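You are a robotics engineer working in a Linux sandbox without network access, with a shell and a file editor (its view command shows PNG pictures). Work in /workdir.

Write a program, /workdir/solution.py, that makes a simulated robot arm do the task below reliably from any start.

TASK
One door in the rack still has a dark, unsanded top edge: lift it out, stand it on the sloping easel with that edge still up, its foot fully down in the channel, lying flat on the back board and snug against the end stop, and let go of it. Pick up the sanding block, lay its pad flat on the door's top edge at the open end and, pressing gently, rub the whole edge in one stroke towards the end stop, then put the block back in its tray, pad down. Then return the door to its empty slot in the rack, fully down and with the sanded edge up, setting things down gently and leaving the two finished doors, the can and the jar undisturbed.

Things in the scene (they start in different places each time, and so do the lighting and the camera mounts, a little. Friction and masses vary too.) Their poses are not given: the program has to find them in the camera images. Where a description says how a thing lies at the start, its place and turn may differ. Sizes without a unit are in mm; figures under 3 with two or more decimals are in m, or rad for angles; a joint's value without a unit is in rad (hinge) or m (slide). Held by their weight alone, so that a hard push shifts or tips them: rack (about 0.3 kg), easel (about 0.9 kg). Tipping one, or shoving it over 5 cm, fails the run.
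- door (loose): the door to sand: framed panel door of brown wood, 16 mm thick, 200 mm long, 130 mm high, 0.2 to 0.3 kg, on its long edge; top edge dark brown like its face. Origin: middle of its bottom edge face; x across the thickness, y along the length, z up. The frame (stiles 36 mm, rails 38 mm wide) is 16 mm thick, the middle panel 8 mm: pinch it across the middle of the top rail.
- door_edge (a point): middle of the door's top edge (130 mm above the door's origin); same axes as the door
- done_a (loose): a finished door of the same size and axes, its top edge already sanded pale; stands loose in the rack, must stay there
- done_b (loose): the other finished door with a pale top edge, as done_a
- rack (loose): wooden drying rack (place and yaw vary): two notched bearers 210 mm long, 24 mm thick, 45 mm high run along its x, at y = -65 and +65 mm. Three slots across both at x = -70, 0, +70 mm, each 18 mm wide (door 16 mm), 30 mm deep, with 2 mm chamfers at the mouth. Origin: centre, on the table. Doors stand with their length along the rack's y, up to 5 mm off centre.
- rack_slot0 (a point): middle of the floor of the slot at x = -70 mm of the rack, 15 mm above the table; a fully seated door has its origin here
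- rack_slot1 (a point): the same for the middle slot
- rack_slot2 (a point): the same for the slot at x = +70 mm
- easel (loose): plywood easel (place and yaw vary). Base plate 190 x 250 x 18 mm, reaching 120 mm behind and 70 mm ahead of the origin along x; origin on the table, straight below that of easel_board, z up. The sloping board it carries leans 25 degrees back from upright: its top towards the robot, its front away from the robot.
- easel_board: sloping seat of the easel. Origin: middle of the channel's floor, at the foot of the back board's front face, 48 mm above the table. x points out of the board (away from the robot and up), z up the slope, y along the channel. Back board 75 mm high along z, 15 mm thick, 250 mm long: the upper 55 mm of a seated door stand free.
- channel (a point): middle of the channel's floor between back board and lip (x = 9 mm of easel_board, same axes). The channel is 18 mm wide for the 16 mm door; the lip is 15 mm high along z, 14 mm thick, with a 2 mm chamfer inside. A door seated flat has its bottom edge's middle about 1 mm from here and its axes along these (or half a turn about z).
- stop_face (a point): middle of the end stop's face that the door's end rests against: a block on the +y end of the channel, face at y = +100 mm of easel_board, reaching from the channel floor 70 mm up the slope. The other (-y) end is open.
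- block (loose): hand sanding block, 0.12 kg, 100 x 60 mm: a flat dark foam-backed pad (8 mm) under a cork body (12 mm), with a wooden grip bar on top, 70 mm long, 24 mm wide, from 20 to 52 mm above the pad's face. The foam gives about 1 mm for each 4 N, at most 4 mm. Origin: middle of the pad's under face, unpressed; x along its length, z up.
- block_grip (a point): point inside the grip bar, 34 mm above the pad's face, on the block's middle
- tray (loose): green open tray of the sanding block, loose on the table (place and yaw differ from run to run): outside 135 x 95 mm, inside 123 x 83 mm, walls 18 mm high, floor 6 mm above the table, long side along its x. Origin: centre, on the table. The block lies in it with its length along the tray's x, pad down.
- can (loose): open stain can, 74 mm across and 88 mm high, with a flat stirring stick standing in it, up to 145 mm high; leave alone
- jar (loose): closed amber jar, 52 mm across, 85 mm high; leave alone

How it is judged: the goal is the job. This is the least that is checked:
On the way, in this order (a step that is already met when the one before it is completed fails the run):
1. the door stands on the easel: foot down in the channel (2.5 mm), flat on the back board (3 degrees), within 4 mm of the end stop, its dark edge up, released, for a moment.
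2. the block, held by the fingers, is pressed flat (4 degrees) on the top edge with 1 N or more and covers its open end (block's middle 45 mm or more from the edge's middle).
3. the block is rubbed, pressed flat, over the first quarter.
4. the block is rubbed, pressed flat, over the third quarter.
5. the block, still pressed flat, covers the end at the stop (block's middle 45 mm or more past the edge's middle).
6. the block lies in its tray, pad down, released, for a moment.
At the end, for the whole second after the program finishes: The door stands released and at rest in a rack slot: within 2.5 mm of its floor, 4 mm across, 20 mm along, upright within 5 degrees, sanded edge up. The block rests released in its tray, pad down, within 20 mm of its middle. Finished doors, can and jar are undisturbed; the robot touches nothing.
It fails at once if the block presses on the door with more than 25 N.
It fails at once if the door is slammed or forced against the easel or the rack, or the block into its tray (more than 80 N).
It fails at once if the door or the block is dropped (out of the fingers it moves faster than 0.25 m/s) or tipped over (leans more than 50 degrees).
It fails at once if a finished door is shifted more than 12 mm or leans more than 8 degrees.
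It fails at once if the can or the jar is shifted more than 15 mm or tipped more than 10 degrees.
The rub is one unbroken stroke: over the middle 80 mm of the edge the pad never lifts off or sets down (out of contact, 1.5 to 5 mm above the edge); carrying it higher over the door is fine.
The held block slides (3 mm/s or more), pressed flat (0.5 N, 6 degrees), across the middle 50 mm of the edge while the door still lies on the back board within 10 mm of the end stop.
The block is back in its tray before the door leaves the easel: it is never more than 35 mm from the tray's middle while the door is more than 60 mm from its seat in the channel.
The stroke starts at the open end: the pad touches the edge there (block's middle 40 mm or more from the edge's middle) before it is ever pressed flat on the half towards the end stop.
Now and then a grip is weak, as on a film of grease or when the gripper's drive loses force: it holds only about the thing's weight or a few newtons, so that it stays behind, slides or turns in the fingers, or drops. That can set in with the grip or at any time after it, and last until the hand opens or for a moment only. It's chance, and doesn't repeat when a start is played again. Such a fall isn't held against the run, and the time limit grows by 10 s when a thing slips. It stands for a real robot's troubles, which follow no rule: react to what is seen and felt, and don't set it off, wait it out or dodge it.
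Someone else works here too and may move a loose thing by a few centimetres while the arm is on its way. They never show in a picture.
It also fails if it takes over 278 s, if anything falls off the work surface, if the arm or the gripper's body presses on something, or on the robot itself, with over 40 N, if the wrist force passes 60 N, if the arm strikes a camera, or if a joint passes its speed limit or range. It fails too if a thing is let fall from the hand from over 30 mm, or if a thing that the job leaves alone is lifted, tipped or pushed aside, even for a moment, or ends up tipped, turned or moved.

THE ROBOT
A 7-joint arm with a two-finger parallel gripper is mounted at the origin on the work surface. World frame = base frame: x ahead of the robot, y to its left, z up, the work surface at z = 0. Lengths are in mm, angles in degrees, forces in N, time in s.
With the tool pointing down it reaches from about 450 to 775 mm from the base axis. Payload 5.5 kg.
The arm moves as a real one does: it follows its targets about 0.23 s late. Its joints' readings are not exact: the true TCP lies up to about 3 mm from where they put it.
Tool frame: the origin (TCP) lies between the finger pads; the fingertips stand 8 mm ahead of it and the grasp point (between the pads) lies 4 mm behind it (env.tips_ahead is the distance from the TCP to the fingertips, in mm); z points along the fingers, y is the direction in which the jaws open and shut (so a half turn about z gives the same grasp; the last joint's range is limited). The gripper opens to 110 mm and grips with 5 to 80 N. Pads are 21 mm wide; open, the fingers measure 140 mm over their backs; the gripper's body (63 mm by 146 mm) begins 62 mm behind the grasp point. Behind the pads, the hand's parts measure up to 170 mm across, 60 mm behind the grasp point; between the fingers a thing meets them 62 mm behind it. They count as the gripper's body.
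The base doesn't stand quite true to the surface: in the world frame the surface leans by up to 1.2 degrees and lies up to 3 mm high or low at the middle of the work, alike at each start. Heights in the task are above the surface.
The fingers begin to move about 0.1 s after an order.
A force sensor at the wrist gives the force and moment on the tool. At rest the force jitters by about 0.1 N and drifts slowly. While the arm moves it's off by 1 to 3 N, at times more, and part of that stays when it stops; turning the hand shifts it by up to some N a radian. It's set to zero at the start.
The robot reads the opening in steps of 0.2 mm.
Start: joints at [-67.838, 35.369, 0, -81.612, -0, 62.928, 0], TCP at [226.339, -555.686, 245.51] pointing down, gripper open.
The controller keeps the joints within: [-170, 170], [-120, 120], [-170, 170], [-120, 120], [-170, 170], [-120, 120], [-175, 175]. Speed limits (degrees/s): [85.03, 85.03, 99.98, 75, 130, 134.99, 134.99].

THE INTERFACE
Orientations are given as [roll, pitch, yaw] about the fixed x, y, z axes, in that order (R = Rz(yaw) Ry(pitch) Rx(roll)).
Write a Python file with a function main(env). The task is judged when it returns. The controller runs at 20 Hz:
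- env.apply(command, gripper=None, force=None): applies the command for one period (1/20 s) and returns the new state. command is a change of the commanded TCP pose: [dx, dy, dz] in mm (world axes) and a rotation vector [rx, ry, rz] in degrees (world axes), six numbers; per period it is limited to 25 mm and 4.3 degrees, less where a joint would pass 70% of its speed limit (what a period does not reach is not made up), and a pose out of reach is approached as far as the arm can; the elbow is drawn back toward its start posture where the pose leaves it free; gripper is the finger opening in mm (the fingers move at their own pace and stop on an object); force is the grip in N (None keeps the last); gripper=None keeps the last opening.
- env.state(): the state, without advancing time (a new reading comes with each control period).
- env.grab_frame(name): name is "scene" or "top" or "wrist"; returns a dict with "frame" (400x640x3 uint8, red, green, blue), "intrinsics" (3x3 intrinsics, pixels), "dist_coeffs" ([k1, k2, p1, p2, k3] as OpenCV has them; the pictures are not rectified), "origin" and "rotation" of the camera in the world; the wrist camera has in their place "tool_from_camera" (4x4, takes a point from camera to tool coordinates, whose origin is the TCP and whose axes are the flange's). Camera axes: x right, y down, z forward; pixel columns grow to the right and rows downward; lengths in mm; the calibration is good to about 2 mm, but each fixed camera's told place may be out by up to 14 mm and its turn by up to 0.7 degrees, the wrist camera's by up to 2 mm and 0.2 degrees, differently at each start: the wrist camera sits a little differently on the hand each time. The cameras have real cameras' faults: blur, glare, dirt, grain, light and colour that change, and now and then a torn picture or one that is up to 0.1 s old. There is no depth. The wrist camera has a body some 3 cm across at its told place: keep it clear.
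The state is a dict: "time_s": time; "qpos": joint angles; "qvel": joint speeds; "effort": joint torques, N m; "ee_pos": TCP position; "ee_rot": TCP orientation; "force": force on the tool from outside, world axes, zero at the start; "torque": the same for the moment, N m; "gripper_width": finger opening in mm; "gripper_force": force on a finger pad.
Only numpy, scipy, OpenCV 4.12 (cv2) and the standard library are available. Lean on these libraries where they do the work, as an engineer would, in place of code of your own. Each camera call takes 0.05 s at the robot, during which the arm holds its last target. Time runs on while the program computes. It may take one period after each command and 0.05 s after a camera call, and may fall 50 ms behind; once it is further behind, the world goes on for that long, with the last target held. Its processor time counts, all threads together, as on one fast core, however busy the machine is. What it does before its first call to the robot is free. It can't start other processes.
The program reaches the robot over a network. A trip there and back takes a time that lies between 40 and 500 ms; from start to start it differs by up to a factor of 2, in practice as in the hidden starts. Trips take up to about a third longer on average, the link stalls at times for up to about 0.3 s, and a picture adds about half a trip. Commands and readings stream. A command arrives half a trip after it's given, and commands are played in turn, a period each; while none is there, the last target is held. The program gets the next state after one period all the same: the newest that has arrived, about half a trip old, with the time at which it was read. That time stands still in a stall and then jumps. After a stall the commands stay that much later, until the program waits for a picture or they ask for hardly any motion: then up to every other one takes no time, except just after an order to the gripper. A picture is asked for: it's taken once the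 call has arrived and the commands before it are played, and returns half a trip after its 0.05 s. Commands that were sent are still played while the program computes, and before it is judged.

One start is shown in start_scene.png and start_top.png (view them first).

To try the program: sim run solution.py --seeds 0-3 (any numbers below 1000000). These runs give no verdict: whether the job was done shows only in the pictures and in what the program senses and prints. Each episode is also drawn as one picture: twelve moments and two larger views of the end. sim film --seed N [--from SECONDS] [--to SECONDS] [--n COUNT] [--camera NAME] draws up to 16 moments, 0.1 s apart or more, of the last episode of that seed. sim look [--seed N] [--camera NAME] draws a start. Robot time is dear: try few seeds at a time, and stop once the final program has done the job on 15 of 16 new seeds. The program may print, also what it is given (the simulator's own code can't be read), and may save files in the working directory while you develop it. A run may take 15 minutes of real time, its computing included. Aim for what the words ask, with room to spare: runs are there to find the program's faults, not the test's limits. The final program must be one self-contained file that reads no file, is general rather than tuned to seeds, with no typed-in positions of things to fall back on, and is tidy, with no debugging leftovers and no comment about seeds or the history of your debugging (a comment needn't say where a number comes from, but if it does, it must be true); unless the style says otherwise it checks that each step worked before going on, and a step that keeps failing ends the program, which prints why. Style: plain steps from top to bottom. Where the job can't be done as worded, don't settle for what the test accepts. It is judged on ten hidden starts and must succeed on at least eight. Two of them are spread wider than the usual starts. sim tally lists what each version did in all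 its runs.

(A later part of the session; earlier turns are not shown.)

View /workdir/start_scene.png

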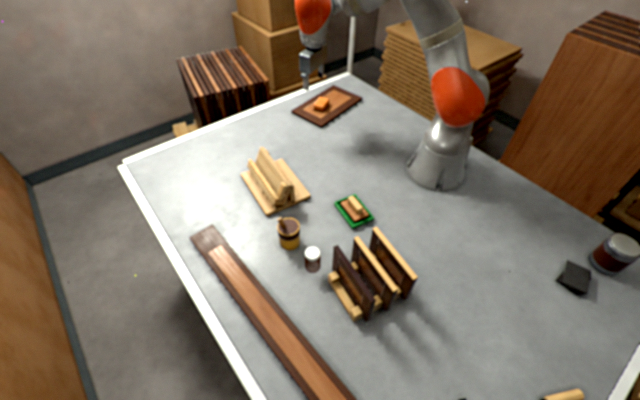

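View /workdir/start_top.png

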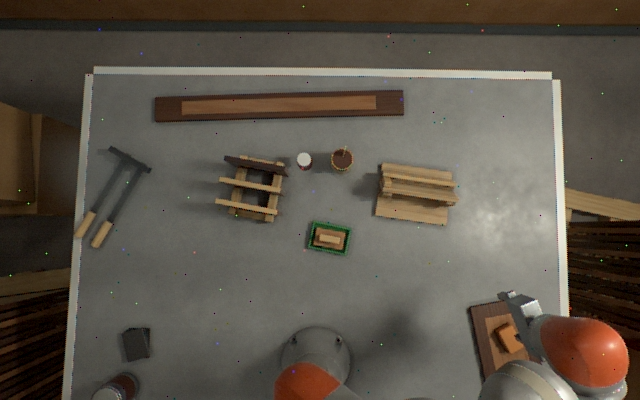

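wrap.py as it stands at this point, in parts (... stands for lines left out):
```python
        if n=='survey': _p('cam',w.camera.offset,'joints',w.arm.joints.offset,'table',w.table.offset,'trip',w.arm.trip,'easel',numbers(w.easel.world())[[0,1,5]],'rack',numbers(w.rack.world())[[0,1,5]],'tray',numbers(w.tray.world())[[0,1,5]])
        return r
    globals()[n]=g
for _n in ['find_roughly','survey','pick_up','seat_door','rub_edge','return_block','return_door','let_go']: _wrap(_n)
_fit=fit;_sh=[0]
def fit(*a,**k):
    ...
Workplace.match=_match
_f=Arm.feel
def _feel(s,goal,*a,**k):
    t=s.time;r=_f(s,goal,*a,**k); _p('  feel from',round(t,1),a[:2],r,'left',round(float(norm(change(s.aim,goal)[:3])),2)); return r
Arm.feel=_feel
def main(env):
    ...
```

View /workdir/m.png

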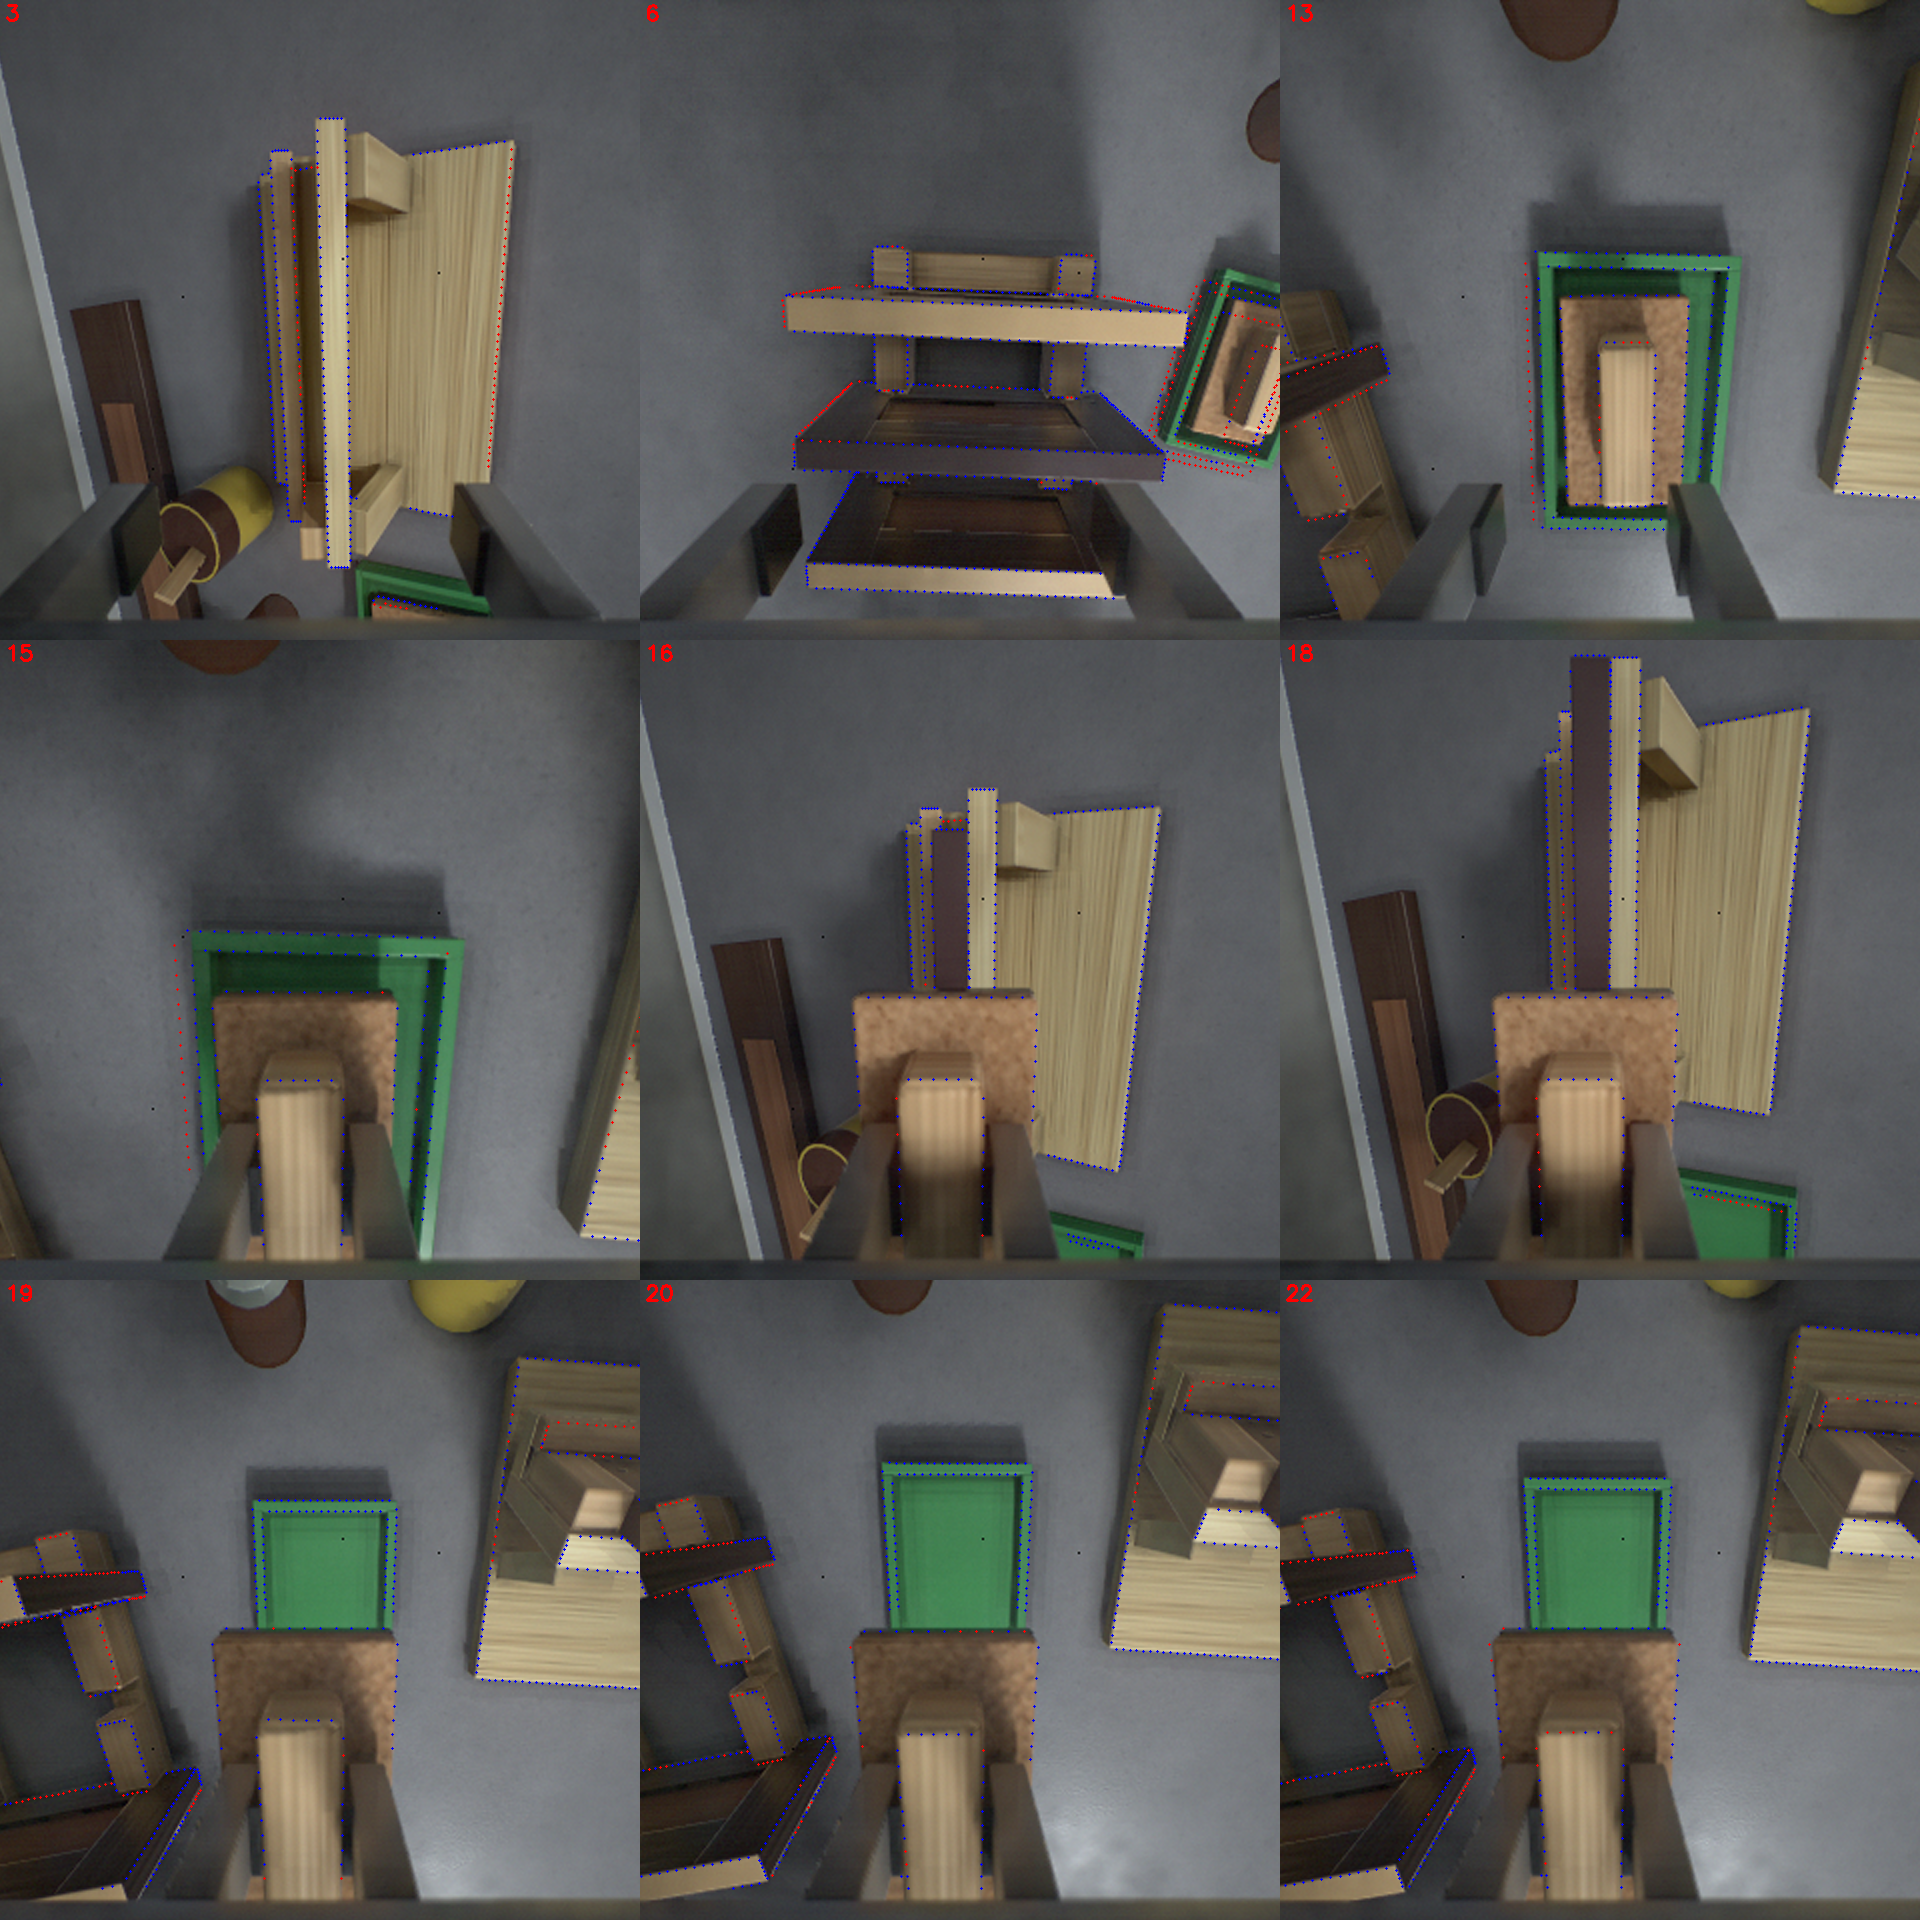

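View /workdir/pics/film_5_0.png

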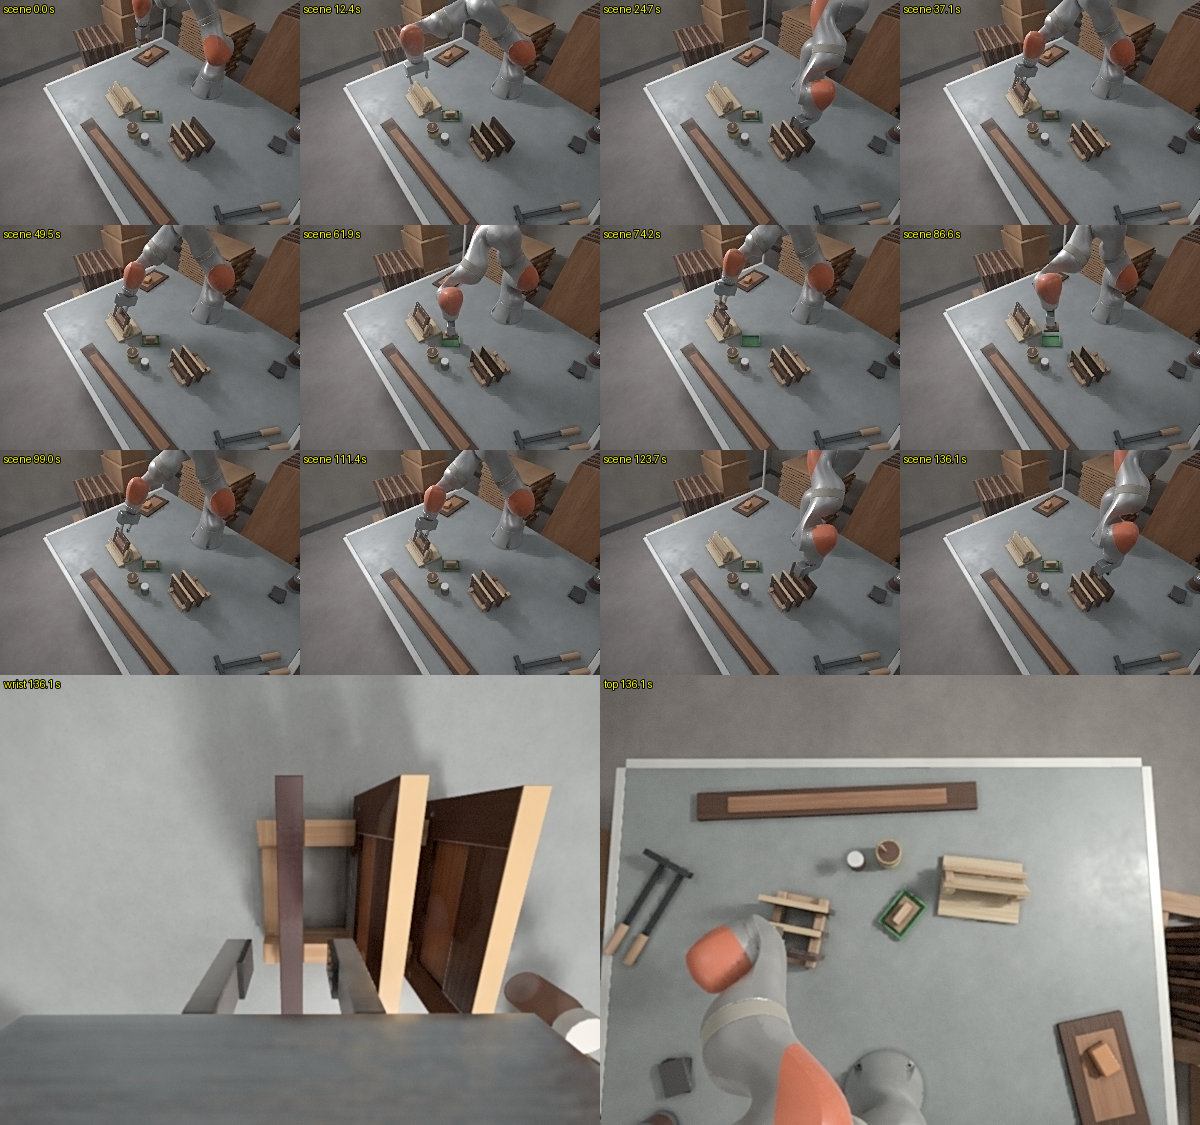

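```bash
cd /workdir; python3 - <<'E'
from ed import edit
edit(
'SAND_FORCE = 4.5','SAND_FORCE = 4.2',
'GRIP_FORCE = 50\n','GRIP_FORCE = 50\nFULL_GRIP_FORCE = 80\n',
'''    """A step that cannot be completed."""
''','''    """A step that cannot be completed."""


class Dropped(Exception):
    """The held thing has left the fingers."""
''',
('TRAY = [','\nSLOTS'),'''TRAY = [Box((-67.5, 67.5), (-47.5, 47.5), (0, 18))]
BLOCK = [Box((-49.7, 49.7), (-29.7, 29.7), (0, 19.7)),               # pad and cork, edges rounded
         Box((-35, 35), (-12, 12), (20, 52), edges=None)]            # grip bar
''',
'IN_TRAY = (10, 10, 0, 0, 0, 10)','IN_TRAY = (10, 10, 0, 0, 0, 10)\nJUST_GRIPPED = (5, 5, 5, 0, 0, 0)',
('def search(','    mask = view'),'''def search(view, thing, parts, scene, shifts, turns):
    """Shift and turn the thing in its own x-y plane to where the edges of its parts match best."""
''',
('        parts = [view.outline(t, riders','        bins ='),'''        seen = [view.outline(part, parts, masked=thing.parent == "tool") for part in parts]
        points = np.vstack([transform(to_camera @ part.world(view.tool), s[0]) for part, s in zip(parts, seen)])
        keep = np.linspace(0, len(points) - 1, 240).astype(int)
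        normals = np.vstack([s[2] for s in seen])[keep]
''',
'''        self.trip = 0.5           # the link's round trip, measured with the first pictures
''','''        self.trip = 0.5           # the link's round trip, measured with the first pictures
        self.holding = False
        self.grip_gave_way = False
''',
('    def step(self','    def picture'),'''    def step(self, goal, **gripper):
        """One control period. Watches the grip, and squeezes harder when the pads lose force."""
        if self.holding and not self.grip_gave_way and self.state["gripper_force"] < 0.8 * GRIP_FORCE:
            self.grip_gave_way = True
            gripper["force"] = FULL_GRIP_FORCE
        self.note(self.env.apply(change(self.aim, goal).tolist(), **gripper))
        self.aim = goal
        if self.holding and self.state["gripper_width"] < 10:
            self.holding = False
            raise Dropped

''',
('    def grip(self','    def path'),'''    def grip(self, opening):
        self.holding = self.grip_gave_way = False
        self.step(self.aim, gripper=opening, force=GRIP_FORCE)
        self.wait_until(lambda a, b: abs(a["gripper_width"] - b["gripper_width"]) < 0.5, 0.4)
        self.holding = opening == 0 and self.state["gripper_width"] > 10

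''',
('# ---------------------------------------------------------------- the workplace',None),'''# ---------------------------------------------------------------- the workplace

class Workplace:
    """The arm, and where everything is believed to be."""

    def __init__(self, env):
        self.arm = Arm(env)
        self.table = Thing("table", [], "world", pose(), (0, 0, 10, 1, 1, 0))
        self.hold = Thing("hold", [], "tool", PINCH, IN_FINGERS)    # its offset is the slip since the grasp
        self.easel = Thing("easel", EASEL, self.table, pose(), ON_TABLE)
        self.rack = Thing("rack", RACK, self.table, pose(), ON_TABLE)
        self.tray = Thing("tray", TRAY, self.table, pose(), ON_TABLE)
        self.block = Thing("block", BLOCK, self.tray, TRAY_FLOOR, IN_TRAY)
        self.doors = [Thing("door", DOOR, self.rack, slot, IN_SLOT) for slot in SLOTS]
        self.scene = [self.easel, self.rack, self.tray, self.block] + self.doors
        self.camera = self.door = self.slot = None

    @property
    def held(self):
        return next((t for t in self.scene if t.parent is self.hold), None)

    def parts(self, thing):
        """What is matched to the picture to find the thing: itself and the doors that stand in it."""
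        return [self.held] if thing is self.hold else [thing] + [d for d in self.doors if d.parent is thing]

    def wrist_view(self):
        shot = self.arm.picture("wrist")
        if self.camera is None:
            self.camera = Thing("camera", [], "tool", np.array(shot["tool_from_camera"]), ON_HAND)
        return View(shot, self.camera, self.arm.joints, self.arm.state)

    def match(self, view, thing, shifts, turns):
        """Find the thing near where it was; if it does not show, leave it as it was and return False."""
        parts = self.parts(thing)
        free = [thing] if thing is self.hold else parts
        sightings = [(view, part) for part in parts]
        before = {t: t.offset.copy() for t in free}
        share = fit(sightings, free, self.scene)
        if share < 0.9:
            fitted = {t: t.offset for t in free}
            restore(before)
            search(view, thing, parts, self.scene, shifts, turns)
            searched = fit(sightings, free, self.scene)
            if searched < share:
                restore(fitted)
            share = max(share, searched)
        if share < 0.5:
            restore(before)
        return share >= 0.5

    def see_held(self, view):
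        """Measure how far the held thing has slid and turned in the fingers."""
        self.hold.put("tool", PINCH, IN_FINGERS)
        if fit([(view, self.held)], [self.hold], self.scene) > 0.7 and not self.slipped():
            return True
        self.hold.put("tool", PINCH, SLIPPING)
        return self.match(view, self.hold, grid(30, 24, 1), range(-14, 15, 2))

    def slipped(self, since=0):
        along, down, _, _, _, turn = self.hold.offset - since
        return np.hypot(along, down) > 3 or abs(turn) > 4

    def look(self, base=None, thing=None, within=60):
        """From where the arm is, find the held thing, a base (rack, easel, tray) and a thing on it."""
        for _ in range(TRIES):
            view = self.wrist_view()
            if self.held and not self.see_held(view):
                missing = self.held
            elif base and base.boxes and not self.match(view, base, grid(within, within, 3), range(-15, 16, 3)):
                missing = base
            elif thing is self.block and not self.match(view, thing, grid(40, 40, 2), range(-18, 19, 3)):
                missing = thing
            elif thing in self.doors and not self.match(view, thing, grid(0, 50, 1), [0]):
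                missing = thing
            else:
                return view
            self.arm.settle()
        raise Failure(f"the {missing.name} is not to be seen where it should be")

    def hover(self, goal, base, thing=None, speed=150):
        """Go to goal() and look, again and again until what is seen hardly changes the goal."""
        for _ in range(TRIES + 2):
            self.arm.move(goal(), speed)
            self.look(base, thing)
            if near(self.arm.aim, goal(), 6, 3):
                return
        raise Failure(f"the hand cannot be lined up over the {base.name}")

    def travel(self, goal, hanging=30):
        """Rise, then cross to above the goal, with what hangs below the TCP clear of everything."""
        height = max(CLEAR_HEIGHT + hanging, goal[2, 3])
        if self.arm.aim[2, 3] < height - 5:
            self.arm.glide(at_height(self.arm.aim, height))
        self.arm.glide(at_height(goal, height), 170)

    def easy_turn(self, place, grasp, bias=0):
        """No turn or a half turn of the grasp at this place, whichever suits the last joint."""
        middle = 180 + bias + np.degrees(np.arctan2(place[1, 3], place[0, 3]))
        return min((pose(), pose(yaw=180)), key=lambda turn: abs(heading(place @ turn @ grasp) - middle))

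    def tray_turn(self, place):
        """The turn of the block's grasp that also keeps the wrist camera off the easel's side."""
        side = np.sign(place[1, 3] - self.easel.world()[1, 3])
        return self.easy_turn(place, BLOCK_GRASP, 30 * side)

    def carrying(self, place):
        """The tool pose that brings the held thing to this place."""
        return place @ inv(self.hold.world() @ self.held.rest)

    def held_at(self, place):
        """The held thing's position in the frame of this place."""
        return (inv(place) @ self.hold.world(self.arm.aim) @ self.held.rest)[:3, 3]

    def door_is_seated(self):
        x, y, z, roll, pitch, _ = np.abs(self.door.offset)
        return max(x, y, z) < 2.5 and max(roll, pitch) < 2.5


# ---------------------------------------------------------------- finding things

def find_roughly(w):
    """Find easel, rack and tray in the top camera, and time the link."""
    times = []
    for _ in range(3):
        shot = w.arm.picture("top")
        times.append(w.arm.time)
    w.arm.trip = (np.diff(times).min() - PERIOD) / 1.5
    camera = Thing("top camera", [], "world", pose(*shot["origin"], *shot["rotation"]), FIXED)
    view = View(shot, camera, w.arm.joints, w.arm.state)
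    spots = grid(840, 840, 8)
    spots = spots[(norm(spots, axis=1) > 380) & (norm(spots, axis=1) < 840) & (spots[:, 0] > 250)]

    green = cv2.GaussianBlur(np.maximum(np.median(view.lab[..., 1]) - view.lab[..., 1] - 15, 0), (0, 0), 12)
    u, v = view.pixels(np.c_[spots, np.zeros(len(spots))])
    w.tray.put(w.table, pose(*spots[green[v, u].argmax()]), ON_TABLE)
    search(view, w.tray, [w.tray, w.block], [], grid(48, 48, 4), range(-90, 90, 6))

    for thing in (w.easel, w.rack):
        thing.put(w.table, pose(*spots.mean(0)), ON_TABLE)
        search(view, thing, w.parts(thing), [], spots - spots.mean(0), range(-42, 43, 6))
        spots = spots[norm(spots - thing.world()[:2, 3], axis=1) > 210]


def survey(w):
    """Look at easel and rack from several sides; calibrate camera, joints and table from those views."""
    down = pose(roll=180)
    stations = {w.easel: [BOARD @ pose(20, 0, 200, yaw=90) @ down,
                          pose(-10, 0, 220, yaw=180) @ down,
                          pose(-20, 0, 220, yaw=270) @ down],
                w.rack: [pose(30, 0, 240, yaw=180) @ down,
                         pose(0, 0, 230, yaw=270) @ down]}
    sightings = []
    for base, stands in stations.items():
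        for _ in range(TRIES):
            views, places = [], []
            for stand in stands:
                w.arm.move(base.world() @ stand, 170)
                views.append(w.look(base, within=60 if views else 99))
                places.append(base.world())
            if all(near(place, places[-1], 11, 2.5) for place in places):
                break
        else:
            raise Failure(f"the {base.name} does not stay in place")
        sightings += itertools.product(views, w.parts(base))
    free = [w.camera, w.arm.joints, w.table, w.easel, w.rack] + w.doors
    if fit(sightings, free, w.scene, (6, 4, 3, 2, 2)) < 0.7:
        raise Failure("the views of the easel and the rack do not agree")
    w.arm.aim = w.arm.tool()
    return views[-1]


def choose_door(w, view):
    """Pick out the door with the dark top edge."""
    lightness = []
    for door in w.doors:
        u, v = view.pixels(transform(door.world(), np.linspace((0, -20, 130), (0, 90, 130), 30)))
        lightness.append(np.median(view.lab[v, u, 0]))
    darkest, second, _ = np.argsort(lightness)
    if lightness[darkest] > 0.85 * lightness[second]:
        raise Failure("no door has a clearly darker top edge than the others")
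    w.door, w.slot = w.doors[darkest], SLOTS[darkest]


def find_dropped(w):
    """Find the thing that left the fingers, provided it stands where it can be picked up again."""
    arm, thing = w.arm, w.held
    print(f"The {thing.name} dropped out of the fingers; looking for it.")
    arm.grip(OPENING)
    arm.aim = arm.tool()
    fell_at = arm.aim[:2, 3]
    arm.move(arm.aim @ pose(z=-40), 80)
    if thing is w.door:
        base, home = min((w.rack, w.slot), (w.easel, SEAT), key=lambda h: norm(h[0].world()[:2, 3] - fell_at))
        thing.put(base, home, IN_CHANNEL)
        stand = thing.world() @ pose(z=HOVER) @ w.easy_turn(thing.world(), DOOR_GRASP) @ DOOR_GRASP
        w.travel(stand)
        w.hover(lambda: stand, base, thing)
        return
    thing.put(w.table, pose(*fell_at), ON_TABLE)
    stand = pose(*fell_at, CLEAR_HEIGHT + 30, roll=180, yaw=heading(arm.aim))
    w.travel(stand)
    arm.move(stand)
    if not w.match(w.wrist_view(), thing, grid(150, 150, 4), range(-90, 90, 5)):
        raise Failure("the dropped block is not to be seen lying on its pad")
    x, y, _, _, _, yaw = numbers(inv(w.tray.world()) @ thing.world())
    if np.hypot(x, y) < 25:
        thing.put(w.tray, TRAY_FLOOR @ pose(x, y, yaw=yaw), IN_TRAY)


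# ---------------------------------------------------------------- picking up and setting down

def pick_up(w, thing):
    """Grasp the door or the block, lift it a little and see that it came along."""
    arm, base = w.arm, thing.parent
    if thing is w.block:
        grasp, width, turn = BLOCK_GRASP, 24, w.tray_turn(thing.world())
    else:
        grasp, width, turn = DOOR_GRASP, 16, w.easy_turn(thing.world(), DOOR_GRASP)

    def over(height):
        return thing.world() @ pose(z=height) @ turn @ grasp

    arm.step(arm.aim, gripper=OPENING)
    if not near(arm.aim, over(HOVER), 80, 30):
        w.travel(over(HOVER))
    for _ in range(TRIES):
        w.hover(lambda: over(HOVER), base, thing)
        arm.glide(over(40))
        if arm.feel(over(0), 30, 10):
            continue
        arm.grip(0)
        if abs(arm.state["gripper_width"] - width) < 3 and lift_a_little(w, thing, grasp):
            return
        print(f"The grip on the {thing.name} did not hold; gripping it again.")
        arm.grip(OPENING)
    raise Failure(f"the {thing.name} could not be picked up")


def lift_a_little(w, thing, grasp):
    """Lift the gripped thing by 10 mm. If the grip gives way, lower it again and return False."""
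    arm, start, base = w.arm, w.arm.aim, thing.parent
    as_it_stood = thing.rest, thing.spread, thing.offset
    w.hold.put("tool", PINCH, IN_FINGERS)
    thing.put(w.hold, inv(grasp @ PINCH), JUST_GRIPPED)
    fit([(w.wrist_view(), thing)], [thing], w.scene)    # how it looks before it can have slipped
    off_the_stop = base.world()[:3, 1] * (-3 if base is w.easel else 0)
    arm.glide(pose(*off_the_stop) @ start @ pose(z=-10), 25)
    arm.settle()
    w.look()
    if not w.slipped() and not arm.grip_gave_way:
        return True
    arm.feel(start @ pose(z=1 - np.clip(w.hold.offset[1], 0, 9)), arm.touch_speed, 3)
    thing.put(base, *as_it_stood)
    return False


def let_go(w, base, home, spread):
    """Open the fingers, back off and look at how the thing stands."""
    thing = w.held
    w.arm.grip(OPENING)
    thing.put(base, home, spread)
    w.arm.move(w.arm.aim @ pose(z=-HOVER), 100)
    w.look(base, thing)


def lower_door(w, base, home, at, mouth):
    """Lower the held door through the mouth of the channel or slot, `mouth` mm high, to near its floor."""
    arm = w.arm
    for _ in range(TRIES):
        w.hover(lambda: at(mouth + 12), base, speed=70)
        arm.glide(at(mouth + 6))
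        arm.move(at(mouth + 2))
        zero = arm.force(4)
        if not (arm.feel(at(mouth - 3), arm.touch_speed, 4, zero) or arm.feel(at(2.5), 12, 5, zero)):
            return
        w.look(base)
        if w.held_at(base.world() @ home)[2] < mouth - 5:
            return
        print(f"The door caught on the {base.name}; lifting it and trying again.")
        arm.glide(arm.aim @ pose(z=-10))
    raise Failure(f"the door does not go into the {base.name}")


def touch_down(w, base, speed):
    """Lower the held thing until it stands. In a weak grip it stands without a push being felt."""
    if not w.arm.feel(w.arm.aim @ pose(z=12), speed, 2.5):
        w.look()
        if not w.slipped():
            raise Failure(f"the {w.held.name} does not come to stand in the {base.name}")


def push_to_stop(w):
    """Stand the held door on the channel's floor, slide it against the end stop and let go."""
    arm = w.arm
    touch_down(w, w.easel, arm.touch_speed)
    seat = w.easel.world() @ SEAT

    def shifted(x, y, z):
        return pose(*seat[:3, :3] @ (x, y, z)) @ arm.aim

    arm.glide(shifted(0, 0, 1))
    arm.glide(shifted(0, -3 - w.held_at(seat)[1], 0), 20)
    arm.settle()
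    arm.feel(shifted(0, 5, 0), arm.touch_speed, 1.5)
    arm.glide(shifted(0.5 - w.held_at(seat)[0], 0, -1))
    arm.settle()
    let_go(w, w.easel, SEAT, IN_CHANNEL)


# ---------------------------------------------------------------- the steps

def door_to_easel(w):
    """Bring the door from the rack to the easel and see that it is seated there."""
    turn = w.easy_turn(w.easel.world() @ SEAT, DOOR_GRASP)

    def at(x, z):
        return w.carrying(w.easel.world() @ SEAT @ pose(x, -8, z) @ turn)

    if w.door.parent is w.rack:
        pick_up(w, w.door)
        w.arm.glide(w.arm.aim @ pose(z=-150), 120)
        w.travel(at(8, 105), hanging=80)
        w.hover(lambda: at(8, 105), w.easel)
        lower_door(w, w.easel, SEAT, lambda z: at(7 if z > 25 else 1, z), mouth=15)
        push_to_stop(w)
    for _ in range(TRIES):
        if w.door_is_seated():
            return
        print("The door is not snug on the easel; seating it again.")
        pick_up(w, w.door)
        push_to_stop(w)
    raise Failure("the door cannot be seated on the easel")


def stroke(w, edge, zero):
    """Press, then rub along the edge. Returns False if it had to stop, still on the edge, for a weak grip."""
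    arm = w.arm
    along, up = edge[:3, 0], edge[:3, 2]

    def advance(distance):
        pressed = (arm.force() - zero) @ up
        rise = (pressed - SAND_FORCE) / FOAM_STIFFNESS * PERIOD / (2 * arm.trip + 0.8)
        arm.step(pose(*(along * distance + up * rise)) @ arm.aim)

    before = w.hold.offset.copy()
    for _ in range(40):
        advance(0)
    w.look()
    if w.slipped(before) or arm.grip_gave_way:
        return False
    start, _, level = w.held_at(edge)
    count = int((STROKE_END - start) / SAND_SPEED / PERIOD) + 1
    for _ in range(count):
        advance((STROKE_END - start) / count)
        if (arm.force(8) - zero) @ up < 0.4 * SAND_FORCE or w.held_at(edge)[2] < level - 2.5 or arm.grip_gave_way:
            return False
    arm.settle()
    w.look()
    return w.held_at(edge)[0] > STROKE_END - 8


def rub_edge(w):
    """Rub the door's top edge from the open end to the stop. Returns False if it cannot begin."""
    arm = w.arm
    turn = w.easy_turn(w.door.world() @ TOP_EDGE, BLOCK_GRASP)

    def at(along, height):
        return w.carrying(w.door.world() @ TOP_EDGE @ pose(along, 0, height) @ turn)

    w.travel(at(0, 50), hanging=45)
    w.hover(lambda: at(0, 50), w.easel, w.door)
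    if w.slipped() or not w.door_is_seated():
        return False
    arm.move(at(-STROKE_END, 4))
    zero = arm.force(4)
    if not arm.feel(at(-STROKE_END, -8), arm.touch_speed, 2, zero):
        raise Failure("the pad does not meet the door's edge")
    for _ in range(TRIES):
        if stroke(w, w.door.world() @ TOP_EDGE, zero):
            arm.glide(arm.aim @ pose(z=-50))
            return True
        print("The block gave way in the fingers; gripping it again on the edge.")
        arm.settle()
        arm.grip(31)
        arm.grip(0)
        w.look()
    raise Failure("the block keeps slipping on the edge")


def block_to_tray(w):
    """Set the held block down in the middle of its tray."""
    arm = w.arm
    turn = w.tray_turn(w.tray.world())

    def at(z, back=0):
        return w.carrying(w.tray.world() @ TRAY_FLOOR @ turn @ pose(back, 0, z))

    w.travel(at(165, 40), hanging=45)
    w.hover(lambda: at(165, 40), w.tray)
    arm.glide(at(150))
    w.hover(lambda: at(35), w.tray, speed=100)
    if not arm.feel(at(4), 20, 6):
        touch_down(w, w.tray, 2 * arm.touch_speed)
    let_go(w, w.tray, TRAY_FLOOR, IN_TRAY)
    if norm(w.block.offset[:2]) > 16:
        raise Failure("the block does not lie properly in its tray")


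def sand_edge(w):
    """Fetch the block, rub the edge and put the block back."""
    for _ in range(TRIES):
        if not w.sanded:
            door_to_easel(w)
        elif w.block.parent is w.tray:
            return
        pick_up(w, w.block)
        w.sanded = w.sanded or rub_edge(w)
        block_to_tray(w)
    raise Failure("the stroke could not be begun with the block firm and the door seated")


def door_to_rack(w):
    """Bring the door from the easel back into its slot."""
    arm = w.arm
    turn = w.easy_turn(w.rack.world() @ w.slot, DOOR_GRASP)

    def at(z):
        return w.carrying(w.rack.world() @ w.slot @ pose(z=z) @ turn)

    if w.door.parent is w.easel:
        pick_up(w, w.door)
        arm.glide(arm.aim @ pose(z=-12))
        arm.glide(pose(*(w.easel.world() @ BOARD)[:3, :3] @ (6, -6, 15)) @ arm.aim)
        arm.glide(arm.aim @ pose(z=-55))
        w.travel(at(160), hanging=80)
        w.hover(lambda: at(160), w.rack)
        lower_door(w, w.rack, w.slot, at, mouth=30)
        touch_down(w, w.rack, arm.touch_speed)
        let_go(w, w.rack, w.slot, IN_CHANNEL)
    x, y, z, roll, pitch, _ = np.abs(w.door.offset)
    if x > 3 or y > 18 or z > 2.5 or max(roll, pitch) > 4.5:
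        raise Failure("the door does not stand properly in its slot")


def carry_out(step, w):
    """Do a step, taking it up again if the thing drops where it can be picked up."""
    for _ in range(TRIES):
        try:
            return step(w)
        except Dropped:
            find_dropped(w)
    raise Failure("things keep dropping out of the fingers")


def main(env):
    w = Workplace(env)
    try:
        find_roughly(w)
        choose_door(w, survey(w))
        carry_out(door_to_easel, w)
        carry_out(sand_edge, w)
        carry_out(door_to_rack, w)
        print("Done: the edge is sanded, the block is in its tray and the door is in its slot.")
    except Failure as why:
        print(f"Stopped: {why}.")
''',
'self.camera = self.door = self.slot = None','self.camera = self.door = self.slot = None\n        self.sanded = False',
'''    def put(self, parent, rest, spread):
        self.parent, self.rest, self.spread, self.offset = parent, rest, spread, np.zeros(6)
''','''    def put(self, parent, rest, spread, offset=(0,) * 6):
        self.parent, self.rest, self.spread, self.offset = parent, rest, spread, np.array(offset, float)
''',
('\n    def rides_on','\n\nclass Joints'),'',
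'    def blank(self','''    def pixels(self, points):
        """Columns and rows of the points, kept within the picture."""
        return np.clip(self.project(points), 0, np.array(self.open_pixels.shape[::-1]) - 1).round().astype(int).T

    def blank(self''',
'u, v = np.clip(pixels, 0, (639, 399)).astype(int).T','u, v = self.pixels(points)',
'ON_TABLE = (500','ON_HAND = (1.5, 1.5, 1.5, 0.15, 0.15, 0.15)\nON_TABLE = (500',
'TRAY_FLOOR = pose(z=6)\n','TRAY_FLOOR = pose(z=6)\nTOP_EDGE = pose(z=130, yaw=90)                     # in the door\'s frame, x towards the end stop\n',
'SAND_FORCE = 4.2','OPENING = 50        # of the fingers, round a door or the block\nHOVER = 65          # height above a grasp from which the thing is looked at\nSAND_FORCE = 4.2',
)
s=open('wrap.py').read()
s=s.replace("['find_roughly','survey','pick_up','seat_door','rub_edge','return_block','return_door','let_go']","['find_roughly','survey','pick_up','lower_door','push_to_stop','rub_edge','stroke','block_to_tray','door_to_rack','let_go','find_dropped']")
s=s.replace("def main(env):","""_sh0=Workplace.see_held
def _see(s,view):
    r=_sh0(s,view); _p('  held',len(s.arm.env.shots)-1,s.held.name,r,f'{_sh[0]:.2f}',s.hold.offset[[0,1,2,5]],'ref',s.held.offset[:3],'F',round(s.arm.state['gripper_force']))
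    _SN.append((len(s.arm.env.shots)-1,(view.eye.copy(),s.arm.joints.offset.copy()),[(t.name,t.world(view.tool)) for t in s.scene])); return r
Workplace.see_held=_see
def main(env):""").replace("round(t,1),a[:2]","round(t,1),round(a[0],1),a[1]")
open('wrap.py','w').write(s)
E
cat solution.py wrap.py > dev.py; time sim run dev.py --seeds 1-4; cat d/r3.txt
```

```text
seed 1: ran (134.2 s, 5.16 s of it while the program computed)
  peaks (forces smoothed over 0.04 s; joint_speed as a share of its limit): {'wrist_N': 14.88, 'joint_speed': 0.52}
  printed:
    Done: the edge is sanded, the block is in its tray and the door is in its slot.
    log 4
seed 2: ran (151.62 s, 4.71 s of it while the program computed)
  peaks (forces smoothed over 0.04 s; joint_speed as a share of its limit): {'wrist_N': 11.29, 'joint_speed': 0.53}; upsets: ['easel was moved 19 mm at 40.5 s']
  printed:
    The grip on the door did not hold; gripping it again.
    Done: the edge is sanded, the block is in its tray and the door is in its slot.
    log 6
seed 3: ran (137.34 s, 3.62 s of it while the program computed)
  peaks (forces smoothed over 0.04 s; joint_speed as a share of its limit): {'wrist_N': 16.05, 'joint_speed': 0.52}; upsets: ['easel was moved 25 mm at 4.3 s']
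  printed:
    Done: the edge is sanded, the block is in its tray and the door is in its slot.
    log 3
seed 4: ran (146.35 s, 3.57 s of it while the program computed)
  peaks (forces smoothed over 0.04 s; joint_speed as a share of its limit): {'wrist_N': 22.87, 'joint_speed': 0.52}
  printed:
    Done: the edge is sanded, the block is in its tray and the door is in its slot.
    log 5
seed 1 drawn, picture: /workdir/pics/film_9_1.png
seed 2 drawn, picture: /workdir/pics/film_9_2.png
seed 3 drawn, picture: /workdir/pics/film_9_3.png
seed 4 drawn, picture: /workdir/pics/film_9_4.png
4 run
   0.0 >> find_roughly
   1.3 >> survey
   6.2   match 3 easel 0.98 [-14.57  32.95  -3.05] 1.11s
   9.7   match 4 easel 0.69 [0.52 0.43 0.12] 0.47s
  13.2   match 5 easel 0.81 [1.1  0.1  0.03] 0.56s
  18.0   match 6 rack 0.91 [-3.16 10.68  1.39] 0.76s
  21.7   match 7 rack 0.93 [ 0.76  0.07 -0.01] 0.13s
  21.7 cam [-1.1  -0.61  0.82 -0.    0.1   0.02] joints [ 0.   -0.01 -0.06 -0.03 -0.24  0.05 -0.02] table [ 0.    0.    7.28 -0.26  0.94  0.  ] trip 0.2833333333333334 easel [ 648.18 -176.59    3.15] rack [428.7  328.63   1.43] tray [543.92  52.   -24.  ]
  21.7 >> pick_up
  25.2   match 8 rack 0.95 [-0.17  0.18  0.06] 0.14s
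  25.2   match 8 door 0.83 [-0.04  0.37  0.    0.   -0.01 -0.08] 0.12s
  27.7   feel from 25.7 30 10 False left 0.0
  30.7   held 10 door True 0.95 [ 0.12 -0.52  0.05  0.  ] ref [-0.06  0.73  2.57] F 50
  37.4   held 11 door True 1.00 [-0.52  1.34 -0.07  0.  ] ref [-0.06  0.73  2.57] F 50
  37.4   match 11 easel 1.00 [-0.53 -0.34  0.1 ] 0.04s
  37.4 >> lower_door
  39.9   held 12 door True 1.00 [-0.49  1.29 -0.04  0.  ] ref [-0.06  0.73  2.57] F 50
  39.9   match 12 easel 0.94 [ 0.04  0.13 -0.06] 0.05s
  44.5   feel from 41.1 1.9 4 False left 0.0
  45.9   feel from 44.5 12 5 False left 0.0
  45.9 >> push_to_stop
  48.9   feel from 45.9 1.9 2.5 True left 8.65
  52.9   feel from 50.2 1.9 1.5 True left 2.28
  53.7 >> let_go
  56.8   match 13 easel 0.98 [ 0.75  0.92 -0.12] 0.07s
  56.8   match 13 door 1.00 [-0.03 -0.73 -0.1   0.01 -0.05 -0.06] 0.04s
  56.8 >> pick_up
  61.1   match 14 tray 1.00 [1.19 4.3  1.54] 0.23s
  61.1   match 14 block 0.69 [-0.76  4.45  0.    0.    0.   -0.18] 0.20s
  62.9   match 15 tray 1.00 [-0.18 -0.03  0.1 ] 0.03s
  62.9   match 15 block 0.69 [-0.96  4.75  0.    0.    0.   -0.36] 0.16s
  65.3   feel from 63.3 30 10 False left 0.0
  68.3   held 17 block True 1.00 [0.   0.16 0.07 0.  ] ref [-1.06  0.18  0.8 ] F 50
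  68.3 >> rub_edge
  72.8   held 18 block True 1.00 [1.05 0.69 0.03 0.  ] ref [-1.06  0.18  0.8 ] F 50
  72.8   match 18 easel 0.90 [-0.29 -0.17  0.15] 0.11s
  72.8   match 18 door 1.00 [-0.   -0.76 -0.05  0.01  0.   -0.  ] 0.06s
  78.0   feel from 74.5 1.9 2 True left 7.63
  78.0 >> stroke
  80.5   held 19 block True 1.00 [ 1.35  1.77 -0.16  0.  ] ref [-1.06  0.18  0.8 ] F 50
  89.3   held 20 block True 1.00 [ 0.97  0.34 -0.04  0.  ] ref [-1.06  0.18  0.8 ] F 50
  89.7 >> block_to_tray
  92.9   held 21 block True 0.73 [-0.21  1.46  0.02  0.  ] ref [-1.06  0.18  0.8 ] F 50
  92.9   match 21 tray 1.00 [ 0.22 -0.1  -0.18] 0.03s
  96.1   held 22 block True 0.91 [ 0.01 -0.19  0.13  0.  ] ref [-1.06  0.18  0.8 ] F 50
  96.1   match 22 tray 1.00 [-0.28  0.13  0.04] 0.02s
  98.4   feel from 96.1 20 6 False left 0.0
 100.8   feel from 98.4 3.8 2.5 True left 7.94
 100.8 >> let_go
 103.8   match 23 tray 1.00 [-0.02 -0.07  0.08] 0.03s
 103.8   match 23 block 0.69 [0.17 0.1  0.   0.   0.   0.04] 0.15s
 103.8 >> door_to_rack
 103.8 >> pick_up
 108.2   match 24 easel 0.99 [ 0.11 -0.05 -0.14] 0.06s
 108.2   match 24 door 1.00 [-0.02 -0.77 -0.12  0.01 -0.04 -0.02] 0.04s
 110.7   feel from 108.7 30 10 False left 0.0
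 113.7   held 26 door True 1.00 [ 0.07 -0.22  0.01  0.  ] ref [-0.01 -0.04  0.52] F 50
 120.6   held 27 door True 1.00 [ 0.48 -1.65  0.    0.  ] ref [-0.01 -0.04  0.52] F 50
 120.6   match 27 rack 0.99 [ 0.03  0.47 -0.11] 0.12s
 120.6 >> lower_door
 123.7   held 28 door True 1.00 [ 0.58 -1.89  0.02  0.  ] ref [-0.01 -0.04  0.52] F 50
 123.7   match 28 rack 1.00 [-0.28 -0.22  0.11] 0.14s
 128.3   feel from 125.0 1.9 4 False left 0.0
 131.1   feel from 128.3 12 5 False left 0.0
 132.7   feel from 131.1 1.9 2.5 True left 11.1
 132.7 >> let_go
 135.7   match 29 rack 0.94 [ 0.17 -0.42  0.03] 0.22s
 135.7   match 29 door 0.84 [-0.07  0.71  0.09  0.01 -0.14  0.01] 0.18s

real	3m31.239s
user	0m0.048s
sys	0m0.021s
```

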